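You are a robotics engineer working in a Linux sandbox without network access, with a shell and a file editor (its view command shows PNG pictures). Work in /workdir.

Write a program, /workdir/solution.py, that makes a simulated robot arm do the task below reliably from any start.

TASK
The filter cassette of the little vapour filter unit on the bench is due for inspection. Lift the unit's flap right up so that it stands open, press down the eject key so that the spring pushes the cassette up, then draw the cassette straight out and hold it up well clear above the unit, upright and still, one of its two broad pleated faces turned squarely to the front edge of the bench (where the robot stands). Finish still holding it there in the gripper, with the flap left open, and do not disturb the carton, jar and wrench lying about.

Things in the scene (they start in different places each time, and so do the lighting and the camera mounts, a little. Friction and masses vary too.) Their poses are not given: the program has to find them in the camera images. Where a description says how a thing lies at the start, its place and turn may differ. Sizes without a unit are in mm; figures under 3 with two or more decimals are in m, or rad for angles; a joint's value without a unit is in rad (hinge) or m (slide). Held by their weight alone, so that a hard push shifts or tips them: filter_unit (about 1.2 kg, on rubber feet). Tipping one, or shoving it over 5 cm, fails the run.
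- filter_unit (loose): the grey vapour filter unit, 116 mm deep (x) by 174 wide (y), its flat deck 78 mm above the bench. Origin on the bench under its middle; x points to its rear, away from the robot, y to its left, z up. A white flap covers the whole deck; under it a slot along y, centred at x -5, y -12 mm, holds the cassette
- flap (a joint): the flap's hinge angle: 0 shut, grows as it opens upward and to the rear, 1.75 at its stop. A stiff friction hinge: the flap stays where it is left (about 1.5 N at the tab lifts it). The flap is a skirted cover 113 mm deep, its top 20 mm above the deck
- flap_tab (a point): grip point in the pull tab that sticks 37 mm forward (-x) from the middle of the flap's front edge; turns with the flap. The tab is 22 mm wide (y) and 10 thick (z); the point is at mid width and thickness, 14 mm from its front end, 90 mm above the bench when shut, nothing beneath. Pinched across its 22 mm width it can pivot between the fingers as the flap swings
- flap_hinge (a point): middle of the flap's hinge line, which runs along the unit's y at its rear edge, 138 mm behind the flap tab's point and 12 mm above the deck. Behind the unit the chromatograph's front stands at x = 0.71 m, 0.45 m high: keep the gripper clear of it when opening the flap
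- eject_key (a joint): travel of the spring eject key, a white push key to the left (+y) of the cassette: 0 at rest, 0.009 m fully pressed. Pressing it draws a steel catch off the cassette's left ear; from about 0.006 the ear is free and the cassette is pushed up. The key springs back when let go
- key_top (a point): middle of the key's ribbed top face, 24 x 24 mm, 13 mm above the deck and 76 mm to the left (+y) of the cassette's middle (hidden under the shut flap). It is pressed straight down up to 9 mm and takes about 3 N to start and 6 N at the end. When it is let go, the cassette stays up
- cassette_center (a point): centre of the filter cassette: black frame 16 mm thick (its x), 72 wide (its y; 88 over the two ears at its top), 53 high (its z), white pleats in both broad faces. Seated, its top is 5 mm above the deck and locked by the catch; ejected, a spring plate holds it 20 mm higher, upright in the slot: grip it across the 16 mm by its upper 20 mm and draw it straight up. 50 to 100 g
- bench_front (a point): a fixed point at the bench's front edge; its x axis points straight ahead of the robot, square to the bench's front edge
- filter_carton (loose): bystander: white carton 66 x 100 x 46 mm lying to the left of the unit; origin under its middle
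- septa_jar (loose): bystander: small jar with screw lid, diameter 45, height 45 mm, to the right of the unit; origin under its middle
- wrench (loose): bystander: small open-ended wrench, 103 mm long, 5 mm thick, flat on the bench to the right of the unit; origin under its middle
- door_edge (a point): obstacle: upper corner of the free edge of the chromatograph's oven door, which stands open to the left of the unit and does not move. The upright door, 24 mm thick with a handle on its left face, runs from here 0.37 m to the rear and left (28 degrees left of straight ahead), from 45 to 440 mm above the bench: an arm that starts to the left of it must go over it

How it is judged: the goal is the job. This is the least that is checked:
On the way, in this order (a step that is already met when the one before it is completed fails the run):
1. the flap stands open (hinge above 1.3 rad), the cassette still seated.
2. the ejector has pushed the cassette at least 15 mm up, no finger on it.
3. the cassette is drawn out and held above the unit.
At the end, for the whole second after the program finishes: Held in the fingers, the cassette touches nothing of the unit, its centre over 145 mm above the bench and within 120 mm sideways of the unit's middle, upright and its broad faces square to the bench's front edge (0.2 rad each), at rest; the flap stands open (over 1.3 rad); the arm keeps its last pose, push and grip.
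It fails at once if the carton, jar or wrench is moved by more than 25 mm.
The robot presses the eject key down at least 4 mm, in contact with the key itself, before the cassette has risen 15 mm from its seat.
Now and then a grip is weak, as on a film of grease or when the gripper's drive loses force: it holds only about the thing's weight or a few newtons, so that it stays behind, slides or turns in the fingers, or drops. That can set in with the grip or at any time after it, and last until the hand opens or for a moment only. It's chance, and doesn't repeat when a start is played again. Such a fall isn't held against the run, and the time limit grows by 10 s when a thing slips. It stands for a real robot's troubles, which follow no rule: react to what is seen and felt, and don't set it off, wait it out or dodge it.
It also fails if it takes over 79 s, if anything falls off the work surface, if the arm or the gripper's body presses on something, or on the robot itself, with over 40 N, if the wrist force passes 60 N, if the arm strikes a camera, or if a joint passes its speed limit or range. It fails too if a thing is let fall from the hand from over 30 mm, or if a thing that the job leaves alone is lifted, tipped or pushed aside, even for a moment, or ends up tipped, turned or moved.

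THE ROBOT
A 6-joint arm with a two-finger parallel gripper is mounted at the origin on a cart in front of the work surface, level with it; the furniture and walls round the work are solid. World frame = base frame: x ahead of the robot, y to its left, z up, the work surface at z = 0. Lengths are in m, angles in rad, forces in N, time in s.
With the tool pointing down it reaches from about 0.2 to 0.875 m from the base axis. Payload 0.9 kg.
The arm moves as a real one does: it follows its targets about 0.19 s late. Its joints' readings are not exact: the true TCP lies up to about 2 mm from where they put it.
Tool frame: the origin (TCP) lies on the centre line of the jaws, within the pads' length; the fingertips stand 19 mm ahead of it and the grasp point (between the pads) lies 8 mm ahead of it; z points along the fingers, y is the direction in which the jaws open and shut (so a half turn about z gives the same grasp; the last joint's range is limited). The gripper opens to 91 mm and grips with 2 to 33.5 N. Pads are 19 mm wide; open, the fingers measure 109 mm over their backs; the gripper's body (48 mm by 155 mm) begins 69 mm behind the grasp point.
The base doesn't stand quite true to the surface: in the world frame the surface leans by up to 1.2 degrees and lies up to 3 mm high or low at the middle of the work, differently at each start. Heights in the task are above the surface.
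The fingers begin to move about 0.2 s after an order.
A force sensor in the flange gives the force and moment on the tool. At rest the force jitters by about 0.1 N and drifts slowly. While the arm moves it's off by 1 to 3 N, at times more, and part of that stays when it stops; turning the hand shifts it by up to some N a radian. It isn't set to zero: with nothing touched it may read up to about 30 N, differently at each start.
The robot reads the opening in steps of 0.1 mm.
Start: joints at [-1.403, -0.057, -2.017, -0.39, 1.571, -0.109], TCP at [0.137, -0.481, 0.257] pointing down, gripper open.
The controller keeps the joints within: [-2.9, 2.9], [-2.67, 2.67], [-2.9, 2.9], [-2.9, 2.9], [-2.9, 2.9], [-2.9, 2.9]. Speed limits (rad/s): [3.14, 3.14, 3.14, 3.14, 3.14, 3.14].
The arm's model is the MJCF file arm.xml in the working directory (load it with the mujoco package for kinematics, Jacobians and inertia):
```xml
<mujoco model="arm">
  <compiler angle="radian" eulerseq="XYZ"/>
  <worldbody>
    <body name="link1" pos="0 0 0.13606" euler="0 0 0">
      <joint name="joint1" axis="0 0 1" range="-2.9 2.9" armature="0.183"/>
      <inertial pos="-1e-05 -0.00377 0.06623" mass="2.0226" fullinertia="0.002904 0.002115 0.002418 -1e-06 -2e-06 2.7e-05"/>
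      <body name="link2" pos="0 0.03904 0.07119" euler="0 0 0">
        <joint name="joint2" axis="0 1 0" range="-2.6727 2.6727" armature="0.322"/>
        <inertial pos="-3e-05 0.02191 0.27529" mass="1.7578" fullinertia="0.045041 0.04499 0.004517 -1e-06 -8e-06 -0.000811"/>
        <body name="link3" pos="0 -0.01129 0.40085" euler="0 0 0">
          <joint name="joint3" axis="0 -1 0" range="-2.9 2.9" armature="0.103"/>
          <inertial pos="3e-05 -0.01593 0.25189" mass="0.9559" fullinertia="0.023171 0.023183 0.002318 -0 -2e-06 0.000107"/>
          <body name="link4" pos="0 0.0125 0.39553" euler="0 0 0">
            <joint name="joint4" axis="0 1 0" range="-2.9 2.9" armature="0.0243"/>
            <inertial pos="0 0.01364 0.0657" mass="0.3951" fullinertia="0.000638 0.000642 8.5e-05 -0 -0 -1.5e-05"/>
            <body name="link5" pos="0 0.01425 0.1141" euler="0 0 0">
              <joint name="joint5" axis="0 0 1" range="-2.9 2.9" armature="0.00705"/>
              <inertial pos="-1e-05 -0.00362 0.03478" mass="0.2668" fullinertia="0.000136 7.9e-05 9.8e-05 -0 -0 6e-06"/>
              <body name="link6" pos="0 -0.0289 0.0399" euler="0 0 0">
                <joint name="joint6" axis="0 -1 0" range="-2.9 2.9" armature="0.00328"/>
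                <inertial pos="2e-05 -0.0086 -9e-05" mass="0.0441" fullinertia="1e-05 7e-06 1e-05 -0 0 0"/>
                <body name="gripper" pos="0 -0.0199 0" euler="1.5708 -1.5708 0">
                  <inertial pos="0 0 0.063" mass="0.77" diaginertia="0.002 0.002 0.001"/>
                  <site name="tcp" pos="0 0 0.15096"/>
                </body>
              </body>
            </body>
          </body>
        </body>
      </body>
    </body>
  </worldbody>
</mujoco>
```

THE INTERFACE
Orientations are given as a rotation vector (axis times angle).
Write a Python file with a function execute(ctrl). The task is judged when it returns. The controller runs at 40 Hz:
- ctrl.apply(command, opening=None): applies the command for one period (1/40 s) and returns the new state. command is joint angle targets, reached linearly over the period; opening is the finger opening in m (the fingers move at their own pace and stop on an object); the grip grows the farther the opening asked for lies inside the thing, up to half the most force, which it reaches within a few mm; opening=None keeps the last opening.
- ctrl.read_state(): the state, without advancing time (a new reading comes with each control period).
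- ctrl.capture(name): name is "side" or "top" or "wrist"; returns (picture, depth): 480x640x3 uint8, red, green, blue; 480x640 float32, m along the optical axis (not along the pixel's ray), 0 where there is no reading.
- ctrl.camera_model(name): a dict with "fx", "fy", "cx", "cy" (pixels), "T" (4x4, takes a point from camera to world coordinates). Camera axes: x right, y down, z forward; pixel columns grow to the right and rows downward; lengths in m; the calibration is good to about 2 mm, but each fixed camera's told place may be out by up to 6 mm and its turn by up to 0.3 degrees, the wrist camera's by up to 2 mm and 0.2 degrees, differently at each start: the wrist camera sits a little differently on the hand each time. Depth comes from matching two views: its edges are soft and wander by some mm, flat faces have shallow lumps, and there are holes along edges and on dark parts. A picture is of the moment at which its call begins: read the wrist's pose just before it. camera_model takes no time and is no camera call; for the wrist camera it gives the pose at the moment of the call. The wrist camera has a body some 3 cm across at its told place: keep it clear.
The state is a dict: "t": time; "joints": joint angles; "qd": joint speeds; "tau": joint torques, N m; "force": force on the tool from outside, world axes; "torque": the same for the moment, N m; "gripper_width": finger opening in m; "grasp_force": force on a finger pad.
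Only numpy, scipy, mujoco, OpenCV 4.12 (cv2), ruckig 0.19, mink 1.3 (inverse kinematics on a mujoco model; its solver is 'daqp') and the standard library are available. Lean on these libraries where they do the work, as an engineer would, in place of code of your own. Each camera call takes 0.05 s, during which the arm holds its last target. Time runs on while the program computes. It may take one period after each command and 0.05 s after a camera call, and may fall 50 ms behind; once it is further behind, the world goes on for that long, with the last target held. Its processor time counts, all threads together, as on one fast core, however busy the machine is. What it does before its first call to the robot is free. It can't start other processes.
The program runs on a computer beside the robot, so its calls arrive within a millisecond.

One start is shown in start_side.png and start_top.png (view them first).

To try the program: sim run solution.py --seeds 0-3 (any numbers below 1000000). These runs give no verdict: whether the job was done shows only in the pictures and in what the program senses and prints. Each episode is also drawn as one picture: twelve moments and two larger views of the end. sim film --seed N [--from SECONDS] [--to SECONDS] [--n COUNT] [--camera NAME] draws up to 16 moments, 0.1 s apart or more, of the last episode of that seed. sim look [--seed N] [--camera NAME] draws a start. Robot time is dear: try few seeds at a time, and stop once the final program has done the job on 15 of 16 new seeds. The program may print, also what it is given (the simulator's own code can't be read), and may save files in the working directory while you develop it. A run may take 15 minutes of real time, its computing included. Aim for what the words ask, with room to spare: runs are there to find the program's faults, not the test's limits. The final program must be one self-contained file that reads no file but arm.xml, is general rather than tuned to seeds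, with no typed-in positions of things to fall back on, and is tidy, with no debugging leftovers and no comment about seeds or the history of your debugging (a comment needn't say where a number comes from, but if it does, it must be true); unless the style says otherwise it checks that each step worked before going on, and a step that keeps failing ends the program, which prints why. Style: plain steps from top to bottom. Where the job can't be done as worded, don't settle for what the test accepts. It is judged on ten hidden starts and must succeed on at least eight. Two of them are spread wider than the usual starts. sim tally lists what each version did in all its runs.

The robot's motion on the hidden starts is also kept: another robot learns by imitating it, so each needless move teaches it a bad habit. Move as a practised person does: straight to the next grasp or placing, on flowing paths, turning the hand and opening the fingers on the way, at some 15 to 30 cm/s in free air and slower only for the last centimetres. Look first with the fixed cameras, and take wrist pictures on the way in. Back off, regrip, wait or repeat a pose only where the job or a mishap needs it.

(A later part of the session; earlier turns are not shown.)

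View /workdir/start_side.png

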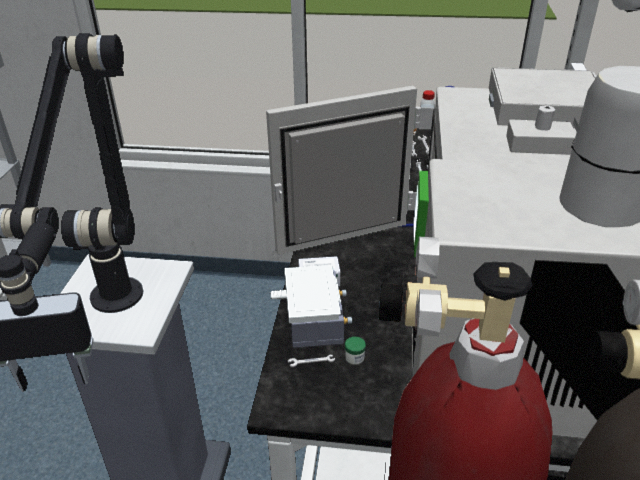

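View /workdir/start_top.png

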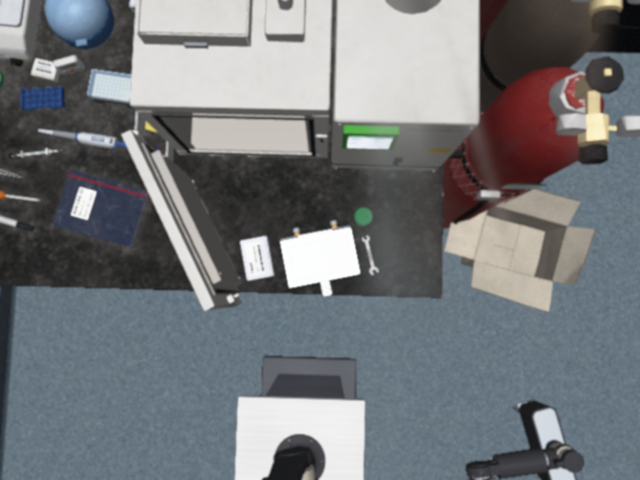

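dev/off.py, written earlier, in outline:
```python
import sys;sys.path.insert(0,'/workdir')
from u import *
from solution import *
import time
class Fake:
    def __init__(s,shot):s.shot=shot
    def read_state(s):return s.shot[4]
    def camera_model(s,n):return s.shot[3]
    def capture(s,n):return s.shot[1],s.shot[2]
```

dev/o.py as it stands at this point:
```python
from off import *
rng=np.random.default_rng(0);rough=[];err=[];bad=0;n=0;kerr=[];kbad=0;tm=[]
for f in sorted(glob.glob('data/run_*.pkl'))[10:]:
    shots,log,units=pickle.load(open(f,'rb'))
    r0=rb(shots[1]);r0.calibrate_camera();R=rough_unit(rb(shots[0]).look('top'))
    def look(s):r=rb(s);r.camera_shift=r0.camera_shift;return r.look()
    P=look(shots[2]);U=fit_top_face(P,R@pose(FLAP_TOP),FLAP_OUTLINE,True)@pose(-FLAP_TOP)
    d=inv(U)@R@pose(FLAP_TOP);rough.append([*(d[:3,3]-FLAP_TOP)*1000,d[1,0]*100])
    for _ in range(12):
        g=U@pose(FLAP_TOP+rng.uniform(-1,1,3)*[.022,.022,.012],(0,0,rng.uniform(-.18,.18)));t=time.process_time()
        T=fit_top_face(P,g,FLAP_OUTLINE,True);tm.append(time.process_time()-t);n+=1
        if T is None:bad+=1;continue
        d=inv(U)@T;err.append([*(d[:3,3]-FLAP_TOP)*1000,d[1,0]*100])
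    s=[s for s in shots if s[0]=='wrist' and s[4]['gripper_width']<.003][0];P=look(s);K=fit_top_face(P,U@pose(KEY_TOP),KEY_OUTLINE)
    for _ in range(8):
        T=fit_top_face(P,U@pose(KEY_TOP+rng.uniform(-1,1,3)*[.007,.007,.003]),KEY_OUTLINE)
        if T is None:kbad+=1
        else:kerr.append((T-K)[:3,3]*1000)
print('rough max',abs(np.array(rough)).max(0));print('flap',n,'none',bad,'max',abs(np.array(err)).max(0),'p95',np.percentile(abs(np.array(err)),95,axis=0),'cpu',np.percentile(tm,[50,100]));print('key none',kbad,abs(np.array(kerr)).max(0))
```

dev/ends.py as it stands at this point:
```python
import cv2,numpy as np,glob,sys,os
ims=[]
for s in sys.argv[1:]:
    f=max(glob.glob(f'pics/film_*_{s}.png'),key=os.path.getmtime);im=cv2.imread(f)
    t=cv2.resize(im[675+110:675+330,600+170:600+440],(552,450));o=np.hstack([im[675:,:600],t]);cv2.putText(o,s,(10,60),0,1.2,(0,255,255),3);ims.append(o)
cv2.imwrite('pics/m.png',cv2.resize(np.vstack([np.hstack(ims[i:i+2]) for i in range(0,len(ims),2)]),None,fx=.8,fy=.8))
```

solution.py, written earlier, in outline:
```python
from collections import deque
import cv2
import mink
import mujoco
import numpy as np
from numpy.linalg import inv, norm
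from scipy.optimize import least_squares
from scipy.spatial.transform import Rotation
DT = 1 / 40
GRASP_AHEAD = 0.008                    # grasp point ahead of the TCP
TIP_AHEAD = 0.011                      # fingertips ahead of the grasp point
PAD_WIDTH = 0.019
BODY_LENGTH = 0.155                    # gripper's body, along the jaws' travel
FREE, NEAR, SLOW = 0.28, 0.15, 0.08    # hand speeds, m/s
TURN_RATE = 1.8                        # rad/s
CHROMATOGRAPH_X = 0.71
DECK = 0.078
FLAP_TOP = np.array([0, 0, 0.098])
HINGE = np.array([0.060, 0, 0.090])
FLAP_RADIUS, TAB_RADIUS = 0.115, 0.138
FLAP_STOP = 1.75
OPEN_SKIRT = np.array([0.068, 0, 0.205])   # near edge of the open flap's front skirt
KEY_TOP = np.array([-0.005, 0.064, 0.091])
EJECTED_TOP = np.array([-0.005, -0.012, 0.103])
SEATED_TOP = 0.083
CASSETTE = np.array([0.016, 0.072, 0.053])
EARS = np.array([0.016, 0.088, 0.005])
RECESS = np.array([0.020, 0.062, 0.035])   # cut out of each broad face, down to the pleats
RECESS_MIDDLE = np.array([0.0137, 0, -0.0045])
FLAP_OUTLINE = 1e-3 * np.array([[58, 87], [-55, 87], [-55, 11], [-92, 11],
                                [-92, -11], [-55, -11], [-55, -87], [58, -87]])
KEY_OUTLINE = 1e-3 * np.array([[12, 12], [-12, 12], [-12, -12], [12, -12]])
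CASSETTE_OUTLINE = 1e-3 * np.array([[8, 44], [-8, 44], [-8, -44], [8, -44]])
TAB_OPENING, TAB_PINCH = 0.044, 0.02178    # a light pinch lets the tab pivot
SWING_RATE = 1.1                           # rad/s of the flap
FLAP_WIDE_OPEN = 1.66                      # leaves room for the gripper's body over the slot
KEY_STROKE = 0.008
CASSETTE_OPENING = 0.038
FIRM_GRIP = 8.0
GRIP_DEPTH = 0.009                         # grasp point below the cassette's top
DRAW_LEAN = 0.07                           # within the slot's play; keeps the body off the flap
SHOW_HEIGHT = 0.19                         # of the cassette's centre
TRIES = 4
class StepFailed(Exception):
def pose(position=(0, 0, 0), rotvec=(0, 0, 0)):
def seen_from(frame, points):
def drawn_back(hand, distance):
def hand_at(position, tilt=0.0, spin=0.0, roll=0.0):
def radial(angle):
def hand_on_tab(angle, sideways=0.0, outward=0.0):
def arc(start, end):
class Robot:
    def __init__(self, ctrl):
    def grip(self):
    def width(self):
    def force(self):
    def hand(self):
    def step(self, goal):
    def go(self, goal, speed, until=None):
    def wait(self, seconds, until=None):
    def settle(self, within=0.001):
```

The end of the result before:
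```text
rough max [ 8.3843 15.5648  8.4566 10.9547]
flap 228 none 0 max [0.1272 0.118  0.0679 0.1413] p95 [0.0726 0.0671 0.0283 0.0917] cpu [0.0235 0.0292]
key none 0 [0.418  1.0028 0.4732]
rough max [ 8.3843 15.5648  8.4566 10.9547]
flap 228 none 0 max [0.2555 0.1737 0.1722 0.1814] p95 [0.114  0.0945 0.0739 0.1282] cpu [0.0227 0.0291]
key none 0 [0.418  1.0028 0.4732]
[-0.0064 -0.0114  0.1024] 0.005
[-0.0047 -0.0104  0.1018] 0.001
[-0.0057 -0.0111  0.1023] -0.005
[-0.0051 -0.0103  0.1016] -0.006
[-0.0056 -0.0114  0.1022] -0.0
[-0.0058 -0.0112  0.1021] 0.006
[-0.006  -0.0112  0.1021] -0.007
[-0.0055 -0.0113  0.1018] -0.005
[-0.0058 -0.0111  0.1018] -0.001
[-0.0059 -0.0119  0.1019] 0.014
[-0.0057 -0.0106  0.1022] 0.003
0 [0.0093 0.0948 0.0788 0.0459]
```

```bash
cd /workdir; python -m pyflakes solution.py 2>&1 | head; wc -l solution.py; sed -n '195,275p;370,720p' solution.py
```

```text
674 solution.py
        """Find how far the wrist camera sits off its told place, from the open
        fingers: their flanks give the hand's x, the middle between the pads its y."""
        x, y, z = seen_from(self.hand(), self.look()).reshape(-1, 3).T
        half = self.width / 2
        flanks = x[(abs(x - PAD_WIDTH / 2) < 0.007) & (abs(abs(y) - half - 0.0065) < 0.003)
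                   & (abs(z + 0.035) < 0.015)]
        pads = [y[(abs(x) < 0.005) & (abs(y - side) < 0.005) & (abs(z + 0.016) < 0.010)]
                for side in (-half, half)]
        if len(flanks) > 30:
            self.camera_shift[0] = PAD_WIDTH / 2 - np.median(flanks)
        if min(map(len, pads)) > 30:
            self.camera_shift[1] = -(np.median(pads[0]) + np.median(pads[1])) / 2


# -------------------------------------------------------------- perception

def rough_unit(points):
    """The unit's frame from above: the flap-sized plateau at the flap's height."""
    x, height = points[..., 0], points[..., 2] - FLAP_TOP[2]
    mask = ((abs(height) < 0.025) & (x > 0.3) & (x < CHROMATOGRAPH_X - 0.01)).astype(np.uint8)
    mask = cv2.morphologyEx(mask, cv2.MORPH_CLOSE, np.ones((3, 3)))
    mask = cv2.morphologyEx(mask, cv2.MORPH_OPEN, cv2.getStructuringElement(cv2.MORPH_ELLIPSE, (13, 13)))
    count, labels = cv2.connectedComponents(mask)
    for label in range(1, count):
        patch = points[(labels == label) & np.isfinite(x)]
        variances, axes = np.linalg.eigh(np.cov(patch[:, :2].T))
        if np.allclose(np.sqrt(12 * variances), (0.113, 0.174), atol=0.025):
            return pose(patch.mean(0) - FLAP_TOP, (0, 0, np.arctan(axes[1, 0] / axes[0, 0])))
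    return None


def fit_outline(rim, outline):
    """The small shift and turn that lay an outline on rim points; None if it does not fit."""
    sides = np.roll(outline, -1, axis=0) - outline
    outward = sides[:, ::-1] * (1, -1)

    def misfit(unknowns):
        x, y, turn, inset = unknowns       # inset: the depth picture shrinks a face a little
        cos, sin = np.cos(turn), np.sin(turn)
        offset = ((rim - (x, y)) @ [[cos, -sin], [sin, cos]])[:, None] - outline
        along = np.clip((offset * sides).sum(-1) / (sides ** 2).sum(-1), 0, 1)
        distances = norm(offset - along[..., None] * sides, axis=-1)
        nearest = distances.argmin(1)
        outside = (offset[np.arange(len(rim)), nearest] * outward[nearest]).sum(-1)
        gaps = np.copysign(distances.min(1), outside)
        return np.r_[gaps + inset, 0.1 * x, 0.1 * y, 0.01 * turn, 3 * inset]

    start = np.zeros(4)
    for tolerance in (0.01, 0.001):        # first pull the outline in, then discount stray points
        fit = least_squares(misfit, start, loss="soft_l1", f_scale=tolerance,
                            x_scale=[0.01, 0.01, 0.1, 0.002], ftol=1e-3, max_nfev=20)
        start = fit.x
    if np.median(abs(fit.fun)) > 0.002:
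        return None
    return pose((fit.x[0], fit.x[1], 0), (0, 0, fit.x[2]))


def fit_top_face(points, guess, outline, level=False):
    """Correct the guessed frame of a flat top face of known outline: its place,
    height and turn, and with level=True its lean too. None if it is not seen."""
    local = seen_from(guess, points)
    margin = 0.03 if level else 0.015
    low, high = outline.min(0) - margin, outline.max(0) + margin
    around = np.all((local[..., :2] > low) & (local[..., :2] < high), axis=-1)
    face = local[around & (abs(local[..., 2]) < (0.018 if level else 0.006))]
    if len(face) < 100:
        return None
    if level:
        face = face[(abs(face[:, 0]) < 0.035) & (abs(face[:, 1]) < 0.065)]
        a, b, c = np.linalg.lstsq(np.c_[face[:, :2], np.ones(len(face))], face[:, 2], rcond=None)[0]
        frame = guess @ pose((0, 0, c), (b, -a, 0))
    else:
        frame = guess @ pose((0, 0, np.median(face[:, 2])))

    local = seen_from(frame, points)
    mask = around & (local[..., 2] > (-0.008 if level else -0.003)) & (local[..., 2] < 0.004)
    mask = cv2.morphologyEx(mask.astype(np.uint8), cv2.MORPH_CLOSE, np.ones((3, 3)))
    contours = cv2.findContours(mask, cv2.RETR_EXTERNAL, cv2.CHAIN_APPROX_NONE)[0]
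    if not contours:
        return None
    column, row = max(contours, key=cv2.contourArea)[:, 0].T
        turns = [pose(rotvec=(0, pitch, 0)) for pitch in (-np.pi / 2, np.pi / 2)]
    top = np.percentile(blob[:, 2], 97)
    return fit_cassette(blob, [pose((*middle, top - abs(turn[2, :3]) @ CASSETTE / 2), (0, 0, heading)) @ turn
                               for turn in turns])


# ------------------------------------------------------------------- steps

def find_unit(robot):
    """The unit's frame as the top camera sees it."""
    for _ in range(TRIES):
        unit = rough_unit(robot.look("top"))
        if unit is not None:
            return unit
    raise StepFailed("the top camera does not show the filter unit")


def reach_tab(robot, unit):
    """Bring the open fingers round the tab. Returns the unit's frame as the
    wrist camera sees it on the way."""
    def over_tab(height, right=0.0):
        return unit @ pose((0, -right, height)) @ hand_on_tab(0)

    robot.opening = TAB_OPENING
    robot.go(over_tab(0.095, 0.025), FREE)      # from the right, away from the oven door
    robot.go(over_tab(0.05, 0.008), NEAR)
    for _ in range(TRIES):
        top = fit_top_face(robot.look(), unit @ pose(FLAP_TOP), FLAP_OUTLINE, level=True)
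        if top is not None:
            unit = top @ pose(-FLAP_TOP)
            robot.go(over_tab(0.025), NEAR)
            robot.go(over_tab(0), SLOW)
            return unit
        robot.settle()
    raise StepFailed("the wrist camera does not show the shut flap")


def open_flap(robot, unit):
    """Pinch the tab, swing the flap to its stop and let go."""
    def tab_held():
        return robot.grip > 0.3

    def swing(start, end):
        """Follow the tab's arc while the tab is held, yielding to forces across the arc."""
        for angle in arc(start, end):
            force = unit[:3, :3].T @ (robot.force - free_force)
            across = np.array([force[1], force @ radial(angle - 0.3)])   # the arm trails its goal
            give[:] = np.clip(give + 0.0012 * across * DT, -0.007, 0.007)
            robot.step(unit @ hand_on_tab(angle, *(give + 0.0003 * across)))
            if not tab_held():
                break
        return angle

    def see_flap():
        """The flap's angle, and by how much the hand is ahead of it."""
        for _ in range(TRIES):
            angle = flap_angle(robot.look(), unit, robot.hand())
            if angle is not None:
                x, _, z = seen_from(unit, robot.hand()[:3, 3]) - HINGE
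                return angle, np.arctan2(z, -x) - angle
            robot.wait(0.1)
        raise StepFailed("the wrist camera does not show the flap")

    flap = 0.0
    for _ in range(TRIES):
        robot.settle(0.010)
        robot.opening = TAB_PINCH
        robot.wait(0.3)
        free_force, give = robot.force, np.zeros(2)
        robot.wait(0.6, lambda: robot.grip > 2.5)
        reached = swing(flap, max(flap, FLAP_STOP - 0.05))
        if tab_held():
            _, creep = see_flap()
            reached = swing(reached, FLAP_STOP + np.clip(creep + 0.015, 0.03, 0.11))
        robot.wait(0.25)
        robot.opening = TAB_OPENING
        robot.wait(0.15)
        flap, _ = see_flap()
        if flap > FLAP_WIDE_OPEN:
            robot.wait(0.4, lambda: not tab_held())
            robot.go(unit @ hand_at((0.02, 0.012, 0.222), tilt=0.4, spin=-0.3, roll=0.04), FREE)
            return
        print(f"The flap stayed behind at {flap:.2f} rad; taking the tab again.")
        robot.wait(0.5, lambda: robot.width > 0.036)
        for angle in arc(reached, flap):
            robot.step(unit @ hand_on_tab(angle))
    raise StepFailed("the flap does not open fully")


def eject_cassette(robot, unit):
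    """Press the key with the shut fingertips until the cassette has come up."""
    def over_key(height):       # the hand leans away from the flap and the oven door
        return unit @ drawn_back(hand_at(key + (0, 0, height), tilt=0.15, spin=-1.2, roll=0.15), TIP_AHEAD)

    def tip_height():
        return seen_from(unit, drawn_back(robot.hand(), -TIP_AHEAD)[:3, 3])[2]

    def push():
        return robot.force[2] - free_force

    def touching():
        return robot.grip > 0.5 or push() > 3

    key = KEY_TOP
    robot.opening = 0.0
    robot.go(over_key(0.065), FREE)
    robot.go(over_key(0.02), NEAR)
    for _ in range(TRIES):
        seen = fit_top_face(robot.look(), unit @ pose(KEY_TOP), KEY_OUTLINE)
        if seen is not None:
            key = seen_from(unit, seen[:3, 3])
            robot.go(over_key(0.004), SLOW)
            free_force = robot.force[2]
            robot.go(over_key(-0.006), 0.035, touching)
            robot.wait(0.5, touching)
            if touching():
                key[2] = min(tip_height(), key[2] + 0.005)
            robot.go(over_key(-KEY_STROKE), SLOW)
            robot.wait(0.5, lambda: tip_height() < key[2] - KEY_STROKE + 0.001 or push() > 10)
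            for _ in range(TRIES):
                if height_over_slot(robot.look(), unit) > EJECTED_TOP[2] - 0.012:
                    robot.go(over_key(0.012), NEAR)
                    return
                if push() < 8:
                    robot.go(pose((0, 0, -0.0006)) @ robot.goal, SLOW)
                robot.wait(0.15)
        print("The key is not seen or the cassette has not come up; trying again.")
        robot.go(over_key(0.04), NEAR)
        robot.settle(0.005)
    raise StepFailed("the key does not eject the cassette")


def close_on(robot, width):
    """Close the fingers firmly on the cassette; a weak grip is let go and made again."""
    for _ in range(TRIES):
        robot.opening = width - 0.006
        robot.wait(0.9, lambda: robot.grip > FIRM_GRIP)
        if robot.grip > FIRM_GRIP:
            return
        print("The grip is weak; closing the fingers again.")
        robot.opening = width + 0.012
        robot.wait(0.45)
    raise StepFailed("the fingers get no firm grip on the cassette")


def grip_cassette(robot, unit):
    """Grip the ejected cassette across its thickness, leaning it a little about its foot."""
    def over_cassette(height):
        foot = top @ hand_at((0.001, 0, -CASSETTE[2]), tilt=DRAW_LEAN, spin=-np.pi / 2)
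        return drawn_back(foot, CASSETTE[2] - GRIP_DEPTH + height)

    top = unit @ pose(EJECTED_TOP)
    robot.opening = CASSETTE_OPENING
    robot.go(over_cassette(0.035), NEAR)
    for _ in range(TRIES):
        seen = fit_top_face(robot.look(), top, CASSETTE_OUTLINE)
        if seen is not None:
            top = seen
            robot.go(over_cassette(0), SLOW)
            robot.settle(0.008)
            close_on(robot, CASSETTE[0])
            return
        robot.settle()
    raise StepFailed("the wrist camera does not show the ejected cassette")


def draw_cassette(robot, unit):
    """Draw the gripped cassette out and hold it up. Returns False if it slips;
    a cassette that is still in the fingers is then put back in its slot."""
    def over_slot(height):
        return unit @ pose((-0.002, 0, height)) @ inv(unit) @ gripped

    def empty():
        return robot.width < CASSETTE[0] - 0.003

    def see_slip():
        return None if empty() else slip_in_hand(robot.look(), robot.hand())

    def held(slip, most_slide):
        return slip is not None and robot.grip > FIRM_GRIP and slip[0] < most_slide and abs(slip[1]) < 0.08

    gripped = robot.goal
    shown = (unit @ pose((*EJECTED_TOP[:2], SHOW_HEIGHT + CASSETTE[2] / 2 - GRIP_DEPTH)))[:3, 3]
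    robot.go(over_slot(0.04), SLOW, empty)
    slip = see_slip()
    if held(slip, 0.003):
        robot.go(over_slot(0.09), NEAR, empty)
        robot.go(hand_at(shown, spin=-np.pi / 2), NEAR, empty)
        robot.settle()
        slip = see_slip()
        if held(slip, 0.001):
            return True
        if held(slip, 0.008):       # it has slid a little: see whether it still does
            robot.wait(0.2)
            before, slip = slip[0], see_slip()
            if held(slip, before + 0.0005):
                return True

    if slip is not None:
        print("The cassette is slipping; putting it back to grip it again.")
        undo_slip = inv(pose((0, 0, slip[0]), (0, -slip[1], 0)))
        if robot.goal[2, 3] > over_slot(0.05)[2, 3]:
            robot.go(over_slot(0.04) @ undo_slip, NEAR, empty)
            robot.settle(0.003)
        free_force = robot.force[2]
        robot.go(gripped @ undo_slip, 0.05, lambda: empty() or robot.force[2] - free_force > 8)
        robot.settle(0.002)
    return False


# ------------------------------------------------------------ after a slip

def grasp_for(cassette):
    """How to take a cassette that has fallen on the deck: the hand's pose in the
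    unit's frame, the spin at which it shows the cassette, and the width gripped."""
    face, across, up, centre = cassette[:3].T
    if abs(face[0]) > 0.8 and abs(face[2]) < 0.35 and up[2] > 0.55:     # on edge
        point = centre + (0, 0, CASSETTE[2] / 2 / up[2] - GRIP_DEPTH)
        room = OPEN_SKIRT - point
        tilt = max(DRAW_LEAN, (BODY_LENGTH / 2 + 0.005 - room[0]) / room[2])
        heading = pose(point, (0, 0, np.arctan(face[1] / face[0])))
        return heading @ hand_at((0, 0, 0), tilt, -np.pi / 2), -np.pi / 2, CASSETTE[0]
    if abs(across[1]) > 0.75 and abs(across[2]) < 0.3:                  # on a broad face
        # With its top to the rear, lean just enough to keep the camera off the flap.
        tilt = max(0.28, (centre[0] + 0.018) / 0.16) if up[0] > 0 else 0.65
        lowest = DECK + 0.002 + TIP_AHEAD * np.cos(tilt) + PAD_WIDTH / 2 * np.sin(tilt)
        hand = pose(centre, (0, 0, -np.arctan(across[0] / across[1]))) @ hand_at((0, 0, 0), tilt)
        return drawn_back(hand, max(lowest - centre[2], 0) / np.cos(tilt)), 0.0, CASSETTE[1]
    raise StepFailed("the cassette has fallen so that it cannot be turned upright in one grip")


def pick_up_fallen(robot, unit, cassette):
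    """Take the cassette off the deck and hold it up. Returns whether it is held upright."""
    def lost():
        return robot.width < width - 0.003

    hand, spin, width = grasp_for(cassette)
    robot.opening = min(width + 0.022, 0.085)
    robot.go(unit @ drawn_back(hand, 0.05), NEAR)
    robot.go(unit @ hand, SLOW)
    robot.settle(0.002)
    close_on(robot, width)

    # The farther the hand must turn, the higher the arm has to hold it.
    in_hand = inv(hand) @ cassette
    turn = np.arctan2(in_hand[0, 2], -in_hand[2, 2])
    height = SHOW_HEIGHT + 0.02 + 0.34 * min(abs(turn) / 0.8, 1)
    shown = hand_at((unit @ (-0.03, 0, height, 1))[:3], spin=spin) @ pose(rotvec=(0, turn, 0))
    robot.go(unit @ drawn_back(hand, 0.07), SLOW, lost)
    robot.go(shown, FREE, lost)
    robot.settle()
    if lost():
        return False
    points = seen_from(robot.hand(), robot.look()).reshape(-1, 3)
    points = points[(gaps_to_cassette(in_hand, points) < 0.012) & (abs(points[:, 1]) < width / 2 - 0.002)]
    seen = fit_cassette(points, [in_hand]) if len(points) > 100 else None
    if seen is None:
        raise StepFailed("the wrist camera does not show how the cassette lies in the fingers")
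    turn = np.arctan2(seen[0, 2], -seen[2, 2]) - turn
    if abs(turn) > 0.06:
        robot.go(shown @ pose(rotvec=(0, turn, 0)), NEAR)
        robot.settle()
    return not lost()


def take_again(robot, unit):
    """Look where the cassette has got to and take it from there. Returns whether it is held up."""
    robot.opening = CASSETTE_OPENING
    robot.wait(0.4, lambda: robot.grip < 0.3)
    robot.go(unit @ hand_at((-0.015, 0.025, 0.19), tilt=0.15, spin=-np.pi / 2), NEAR)
    robot.settle(0.005)
    points = robot.look()
    cassette = cassette_on_deck(points, unit)
    if cassette is None:
        if abs(height_over_slot(points, unit) - SEATED_TOP) > 0.003:
            raise StepFailed("the cassette has fallen and is not recognised on the unit")
        print("The cassette is seated again; ejecting it once more.")
        eject_cassette(robot, unit)
    elif norm((cassette @ (0, 0, CASSETTE[2] / 2, 1))[:3] - EJECTED_TOP) > 0.006 or cassette[2, 2] < 0.99:
        print("The cassette has fallen on the unit; picking it up.")
        return pick_up_fallen(robot, unit, cassette)
    print("The cassette stands in its slot; gripping it again.")
    grip_cassette(robot, unit)
    return draw_cassette(robot, unit)


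def execute(ctrl):
    robot = Robot(ctrl)
    try:
        unit = find_unit(robot)
        robot.calibrate_camera()
        unit = reach_tab(robot, unit)
        open_flap(robot, unit)
        eject_cassette(robot, unit)
        grip_cassette(robot, unit)
        held = draw_cassette(robot, unit)
        for _ in range(TRIES):
            if not held:
                held = take_again(robot, unit)
        if not held:
            raise StepFailed("the cassette keeps slipping out of the fingers")
        print("The cassette is held up above the unit.")
    except StepFailed as reason:
        print(f"Stopped: {reason}.")
        robot.settle()
```

```bash
cd /workdir; cat > dev/r.py <<'E'
from off import *
import solution
for f in sorted(glob.glob('data/run_*.pkl')):
    shots,log,units=pickle.load(open(f,'rb'));n=[]
    for s in shots:
        if s[0]=='wrist' and abs(s[4]['gripper_width']-.016)<.0003 and s[4]['grasp_force']>8:
            r=rb(s);x,y,z=seen_from(r.hand(),r.look()).reshape(-1,3).T;n.append(int(((x>.016)&(x<.036)&(abs(y)<.005)&(abs(z)<.025)).sum()))
    P=rb(shots[0]).look('top');x,h=P[...,0],P[...,2]-.098
    m=((abs(h)<.025)&(x>.3)&(x<.7)).astype(np.uint8);m=cv2.morphologyEx(cv2.morphologyEx(m,cv2.MORPH_CLOSE,np.ones((3,3))),cv2.MORPH_OPEN,cv2.getStructuringElement(cv2.MORPH_ELLIPSE,(13,13)))
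    c,l=cv2.connectedComponents(m)
    print(f[-7:-4],n,[(np.sqrt(12*np.linalg.eigvalsh(np.cov(P[(l==k)&np.isfinite(x)][:,:2].T)))*1000).round() for k in range(1,c)],'dz %.0f'%(1000*np.nanmedian(h[l==1])))
E
python dev/r.py
```

```text
000 [606] [array([111., 161.])] dz -5
001 [603] [array([112., 165.])] dz -1
002 [602] [array([114., 164.])] dz 0
003 [609] [array([111., 163.])] dz 0
004 [597] [array([110., 157.])] dz -15
005 [600] [array([107., 162.])] dz -4
006 [548, 498] [array([114., 168.])] dz 7
007 [534] [array([110., 159.])] dz -5
008 [598, 602, 599] [array([114., 163.])] dz -0
009 [600, 476] [array([113., 167.])] dz 6
010 [606, 599] [array([113., 165.])] dz 0
011 [526, 568] [array([112., 164.])] dz 2
012 [604, 601] [array([116., 166.])] dz 6
013 [600, 590] [array([113., 164.])] dz -2
014 [607, 597] [array([115., 160.])] dz 4
015 [528, 596] [array([117., 160.])] dz 8
016 [585, 602] [array([113., 164.])] dz -2
017 [606, 597] [array([114., 166.])] dz -2
018 [601, 595] [array([115., 163.])] dz 2
019 [500] [array([113., 164.])] dz -6
020 [531] [array([113., 171.])] dz 7
021 [509] [array([113., 164.])] dz -6
022 [490] [array([113., 171.])] dz 7
023 [594] [array([113., 164.])] dz -2
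024 [607, 585] [array([113., 167.])] dz 6
025 [487, 480] [array([111., 158.])] dz -2
026 [582, 586] [array([116., 163.])] dz 3
027 [609, 602, 605] [array([112., 157.])] dz -0
028 [617] [array([113., 162.])] dz 2
```

```bash
cd /workdir; python - <<'E'
s=open('solution.py').read()
def rep(a,b):
    global s
    assert s.count(a)==1,a
    s=s.replace(a,b)
rep("(abs(height) < 0.025)","(abs(height) < 0.028)")
rep('''        if np.allclose(np.sqrt(12 * variances), (0.113, 0.174), atol=0.025):
            return pose(patch.mean(0) - FLAP_TOP, (0, 0, np.arctan(axes[1, 0] / axes[0, 0])))''','''        if np.allclose(np.sqrt(12 * variances), (0.113, 0.165), atol=0.028):   # soft edges shrink it
            return pose((*patch[:, :2].mean(0), 0), (0, 0, np.arctan(axes[1, 0] / axes[0, 0])))''')
rep("(0.018 if level else 0.006)","(0.02 if level else 0.006)")
open('solution.py','w').write(s)
E
sed -i 's/\[10:\]/[:]/' dev/o.py; python dev/o.py; md5sum solution.py; sim run solution.py --seeds 2000-2007 | grep -v drawn; python dev/ends.py $(seq 2000 2007)
```

View /workdir/pics/m.png

```text
rough max [ 8.3506 15.4608  5.4326 10.7239]
flap 348 none 0 max [0.2535 0.2675 0.1748 0.2015] p95 [0.1159 0.1034 0.0814 0.1162] cpu [0.0236 0.0306]
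key none 0 [0.4123 0.9544 0.6194]
c25454f63b99faf78e36878480611c8f  solution.py
seed 2000: ran (12.67 s)
  peaks (forces smoothed over 0.04 s; joint_speed as a share of its limit): {'wrist_N': 5.96, 'joint_speed': 0.57}
  printed:
    The cassette is held up above the unit.
seed 2001: ran (12.47 s)
  peaks (forces smoothed over 0.04 s; joint_speed as a share of its limit): {'wrist_N': 6.07, 'joint_speed': 0.56}
  printed:
    The cassette is held up above the unit.
seed 2002: ran (12.97 s)
  peaks (forces smoothed over 0.04 s; joint_speed as a share of its limit): {'wrist_N': 6.18, 'joint_speed': 0.57}
  printed:
    The cassette is held up above the unit.
seed 2003: ran (12.47 s)
  peaks (forces smoothed over 0.04 s; joint_speed as a share of its limit): {'wrist_N': 6.42, 'joint_speed': 0.56}
  printed:
    The cassette is held up above the unit.
seed 2004: ran (12.6 s)
  peaks (forces smoothed over 0.04 s; joint_speed as a share of its limit): {'wrist_N': 6.3, 'joint_speed': 0.57}
  printed:
    The cassette is held up above the unit.
seed 2005: ran (12.67 s)
  peaks (forces smoothed over 0.04 s; joint_speed as a share of its limit): {'wrist_N': 5.83, 'joint_speed': 0.57}
  printed:
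    The cassette is held up above the unit.
seed 2006: ran (12.95 s)
  peaks (forces smoothed over 0.04 s; joint_speed as a share of its limit): {'wrist_N': 6.2, 'joint_speed': 0.57}
  printed:
    The cassette is held up above the unit.
seed 2007: ran (15.69 s, 0.07 s of it while the program computed)
  peaks (forces smoothed over 0.04 s; joint_speed as a share of its limit): {'wrist_N': 5.58, 'joint_speed': 0.57}
  printed:
    The cassette is slipping; putting it back to grip it again.
    The cassette stands in its slot; gripping it again.
    The cassette is held up above the unit.
8 run
```

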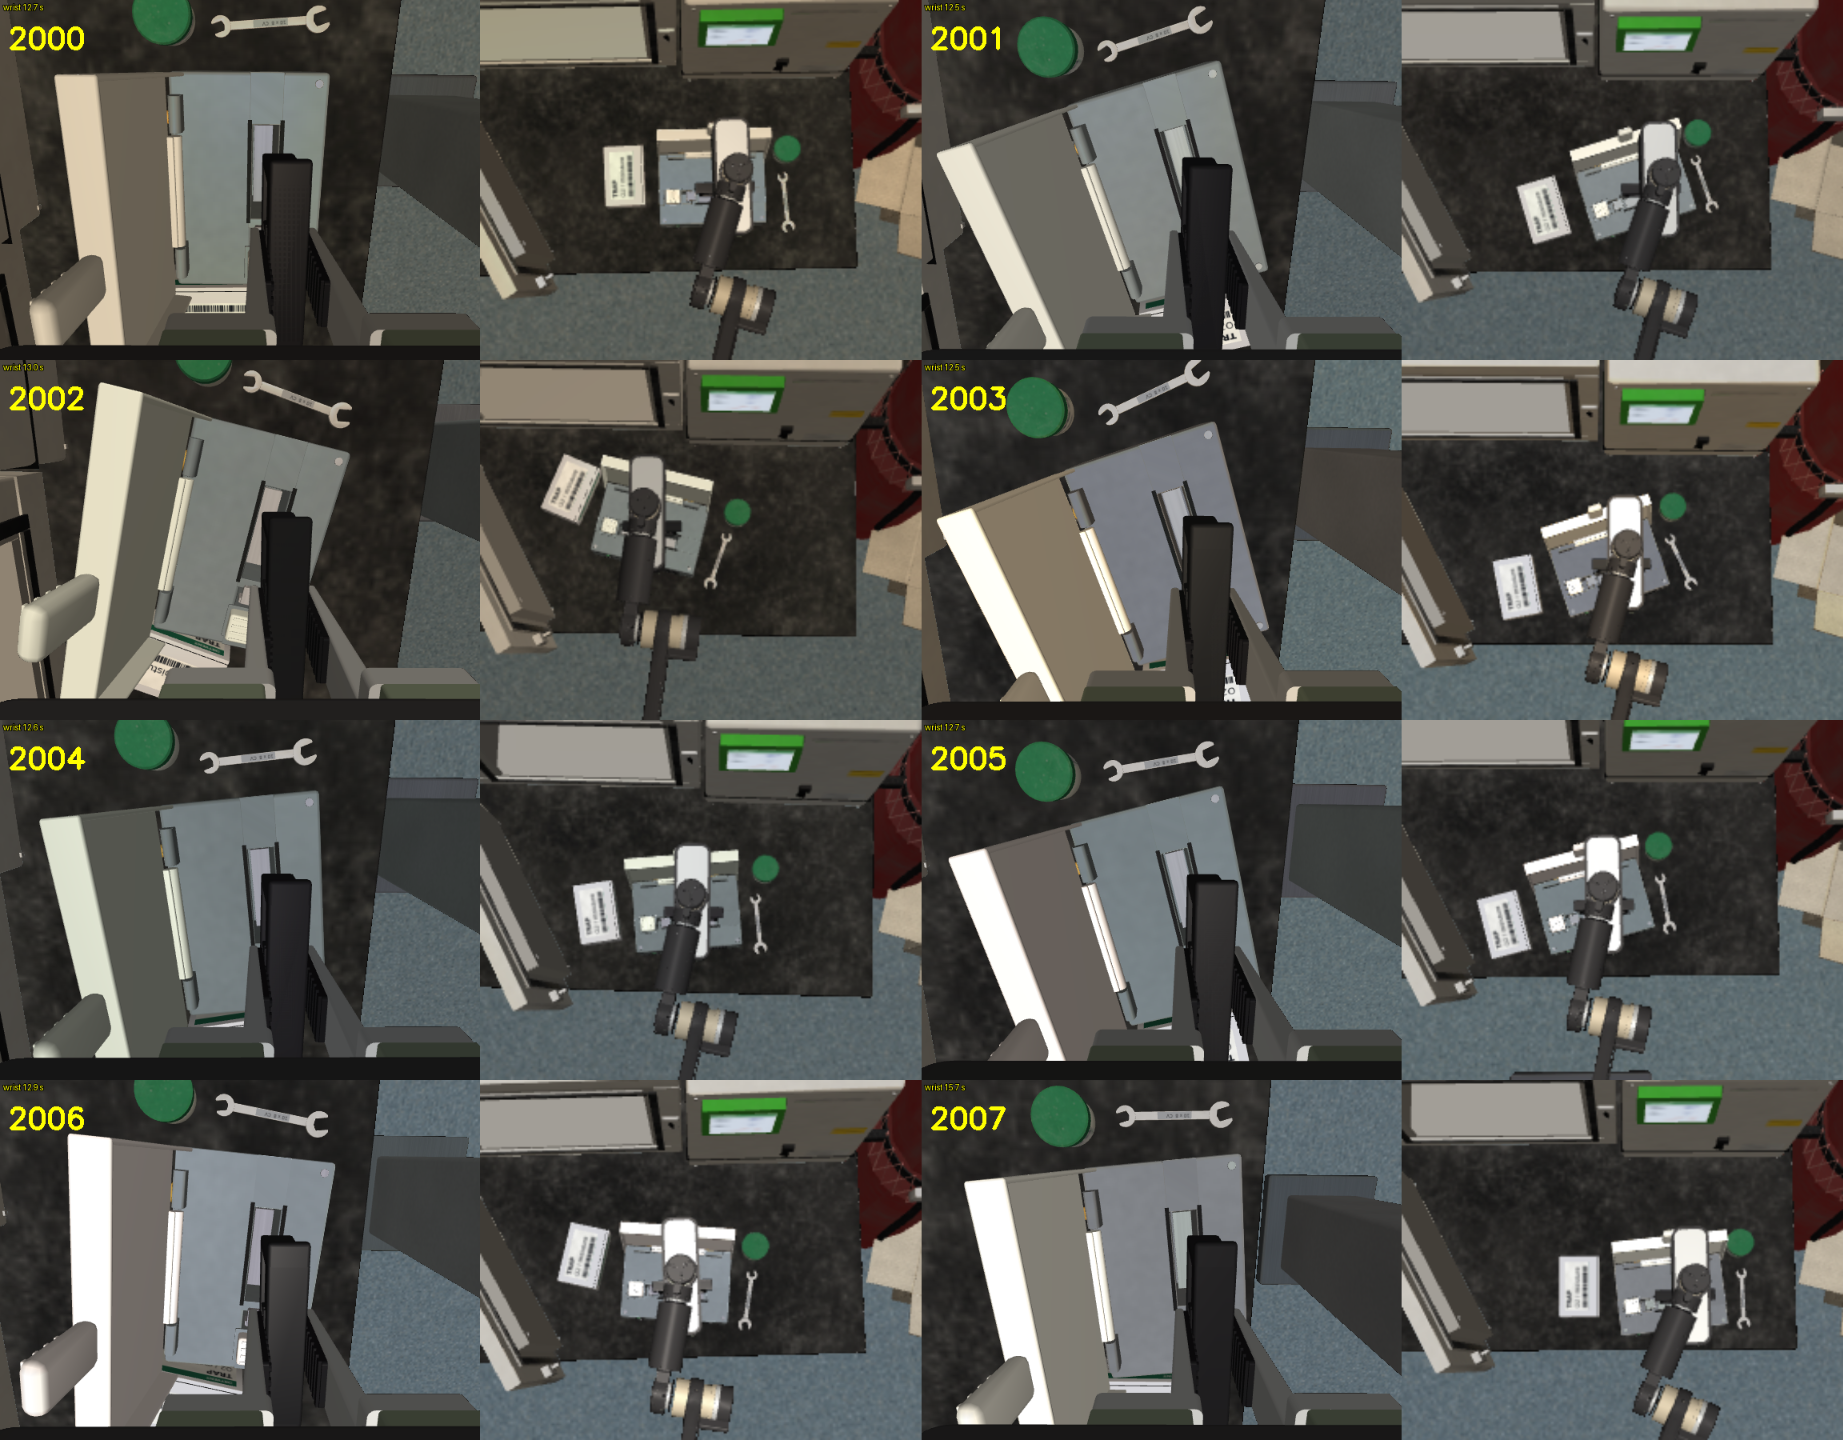

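```bash
cd /workdir; f=$(sim film --seed 2007 --from 9.2 --to 12.2 --n 16 --camera wrist | sed 's/picture: //'); cp $f pics/m2.png; sim run solution.py --seeds 2008-2015 | grep -v drawn; python dev/ends.py $(seq 2008 2015)
```

View /workdir/pics/m2.png

View /workdir/pics/m.png

```text
seed 2008: ran (13.2 s)
  peaks (forces smoothed over 0.04 s; joint_speed as a share of its limit): {'wrist_N': 5.58, 'joint_speed': 0.57}
  printed:
    The cassette is held up above the unit.
seed 2009: ran (12.75 s)
  peaks (forces smoothed over 0.04 s; joint_speed as a share of its limit): {'wrist_N': 5.96, 'joint_speed': 0.57}
  printed:
    The cassette is held up above the unit.
seed 2010: ran (13.17 s)
  peaks (forces smoothed over 0.04 s; joint_speed as a share of its limit): {'wrist_N': 6.44, 'joint_speed': 0.57}
  printed:
    The cassette is held up above the unit.
seed 2011: ran (12.77 s)
  peaks (forces smoothed over 0.04 s; joint_speed as a share of its limit): {'wrist_N': 6.05, 'joint_speed': 0.57}
  printed:
    The cassette is held up above the unit.
seed 2012: ran (12.67 s)
  peaks (forces smoothed over 0.04 s; joint_speed as a share of its limit): {'wrist_N': 6.03, 'joint_speed': 0.57}
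  printed:
    The cassette is held up above the unit.
seed 2013: ran (12.22 s)
  peaks (forces smoothed over 0.04 s; joint_speed as a share of its limit): {'wrist_N': 5.88, 'joint_speed': 0.56}
  printed:
    The cassette is held up above the unit.
seed 2014: ran (12.52 s)
  peaks (forces smoothed over 0.04 s; joint_speed as a share of its limit): {'wrist_N': 6.71, 'joint_speed': 0.56}
  printed:
    The cassette is held up above the unit.
seed 2015: ran (12.85 s)
  peaks (forces smoothed over 0.04 s; joint_speed as a share of its limit): {'wrist_N': 6.47, 'joint_speed': 0.56}
  printed:
    The cassette is held up above the unit.
8 run
```

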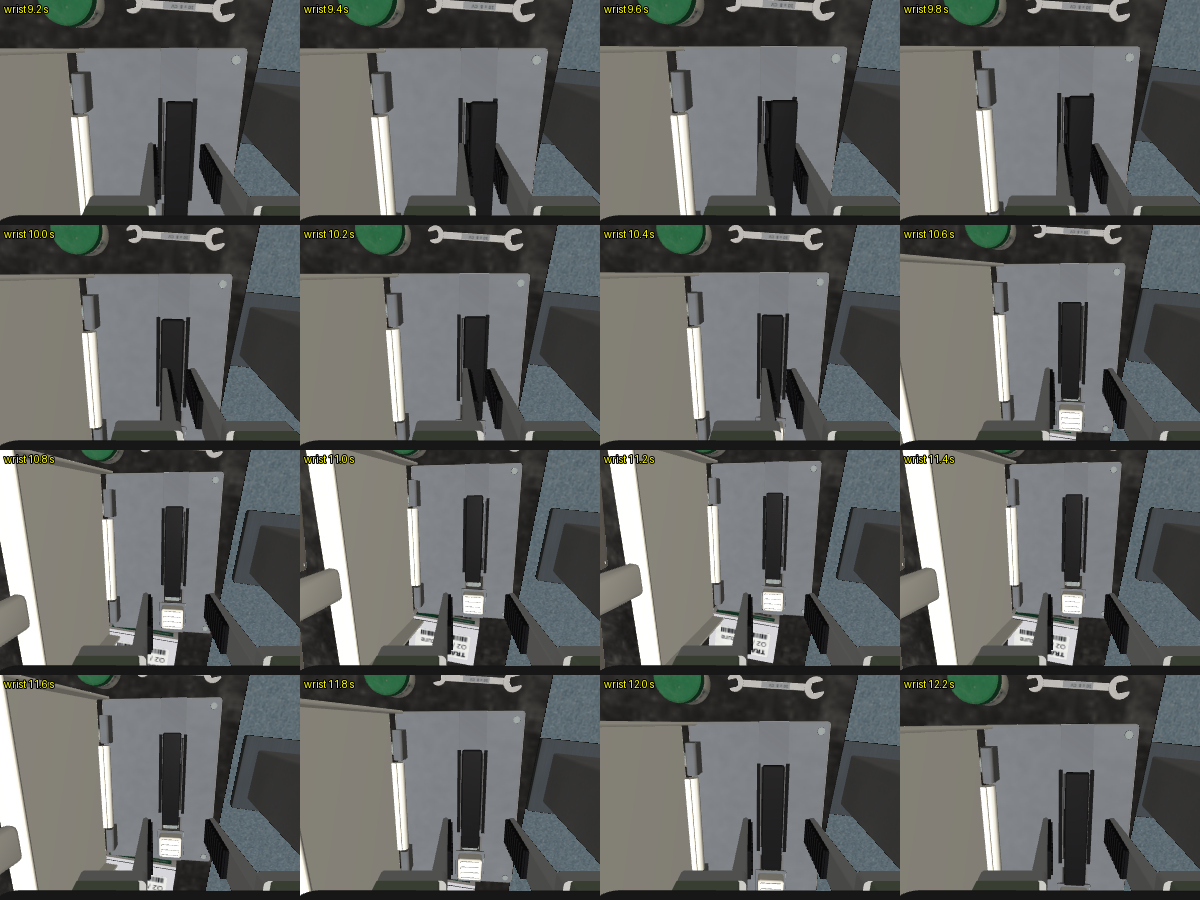

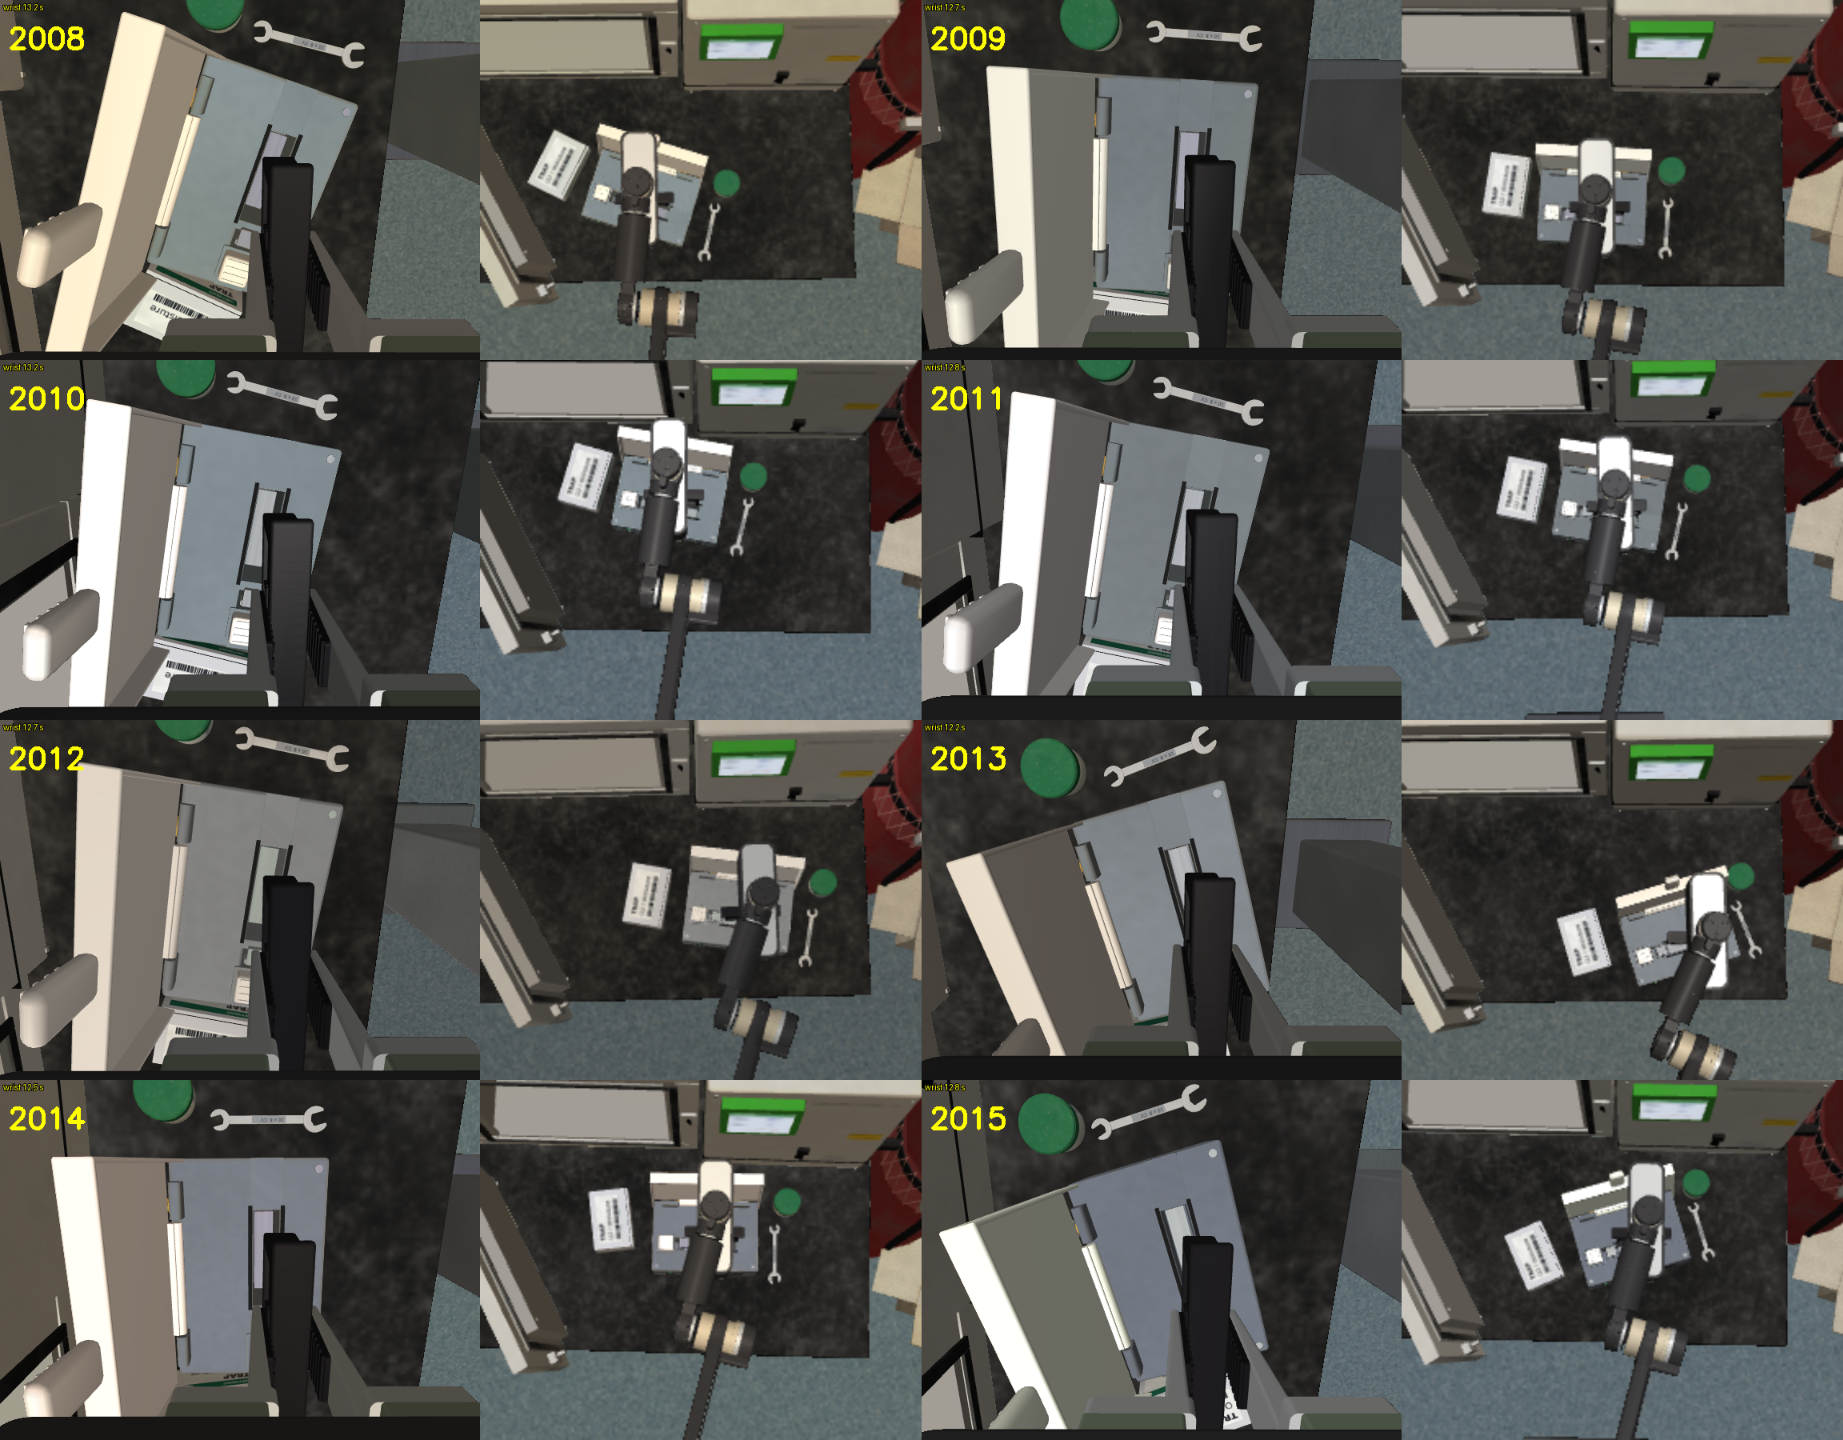

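```bash
cd /workdir; md5sum solution.py; sim tally; grep -n "print\|open(" solution.py; rm -rf data __pycache__
```

```text
c25454f63b99faf78e36878480611c8f  solution.py
version 1, dev/grab.py: 4 runs, on seeds 0-3; peak wrist force 0 N, highest fall 0 mm, largest shift of a thing to be left alone 0 mm
version 2, dev/ex1.py: 1 runs, on seeds 1; peak wrist force 1 N, highest fall 0 mm, largest shift of a thing to be left alone 0 mm
version 3, dev/v0.py: 1 runs, on seeds 2; peak wrist force 22 N, highest fall 0 mm, largest shift of a thing to be left alone 0 mm
version 4, dev/rec.py: 6 runs, on seeds 2-7; peak wrist force 7 N, highest fall 0 mm, largest shift of a thing to be left alone 0 mm
version 5, dev/inj.py: 16 runs, on seeds 8-11,15,20,23-27,52; peak wrist force 28 N, highest fall 48 mm, largest shift of a thing to be left alone 0 mm
version 6, dev/rec.py: 8 runs, on seeds 12-19; peak wrist force 6 N, highest fall 0 mm, largest shift of a thing to be left alone 0 mm
version 7, solution.py: 8 runs, on seeds 1000-1007; peak wrist force 6 N, highest fall 0 mm, largest shift of a thing to be left alone 0 mm
version 8, solution.py as it stands: 16 runs, on seeds 2000-2015; peak wrist force 7 N, highest fall 0 mm, largest shift of a thing to be left alone 0 mm
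452:        print(f"The flap stayed behind at {flap:.2f} rad; taking the tab again.")
496:        print("The key is not seen or the cassette has not come up; trying again.")
509:        print("The grip is weak; closing the fingers again.")
569:        print("The cassette is slipping; putting it back to grip it again.")
646:        print("The cassette is seated again; ejecting it once more.")
649:        print("The cassette has fallen on the unit; picking it up.")
651:    print("The cassette stands in its slot; gripping it again.")
671:        print("The cassette is held up above the unit.")
673:        print(f"Stopped: {reason}.")
```

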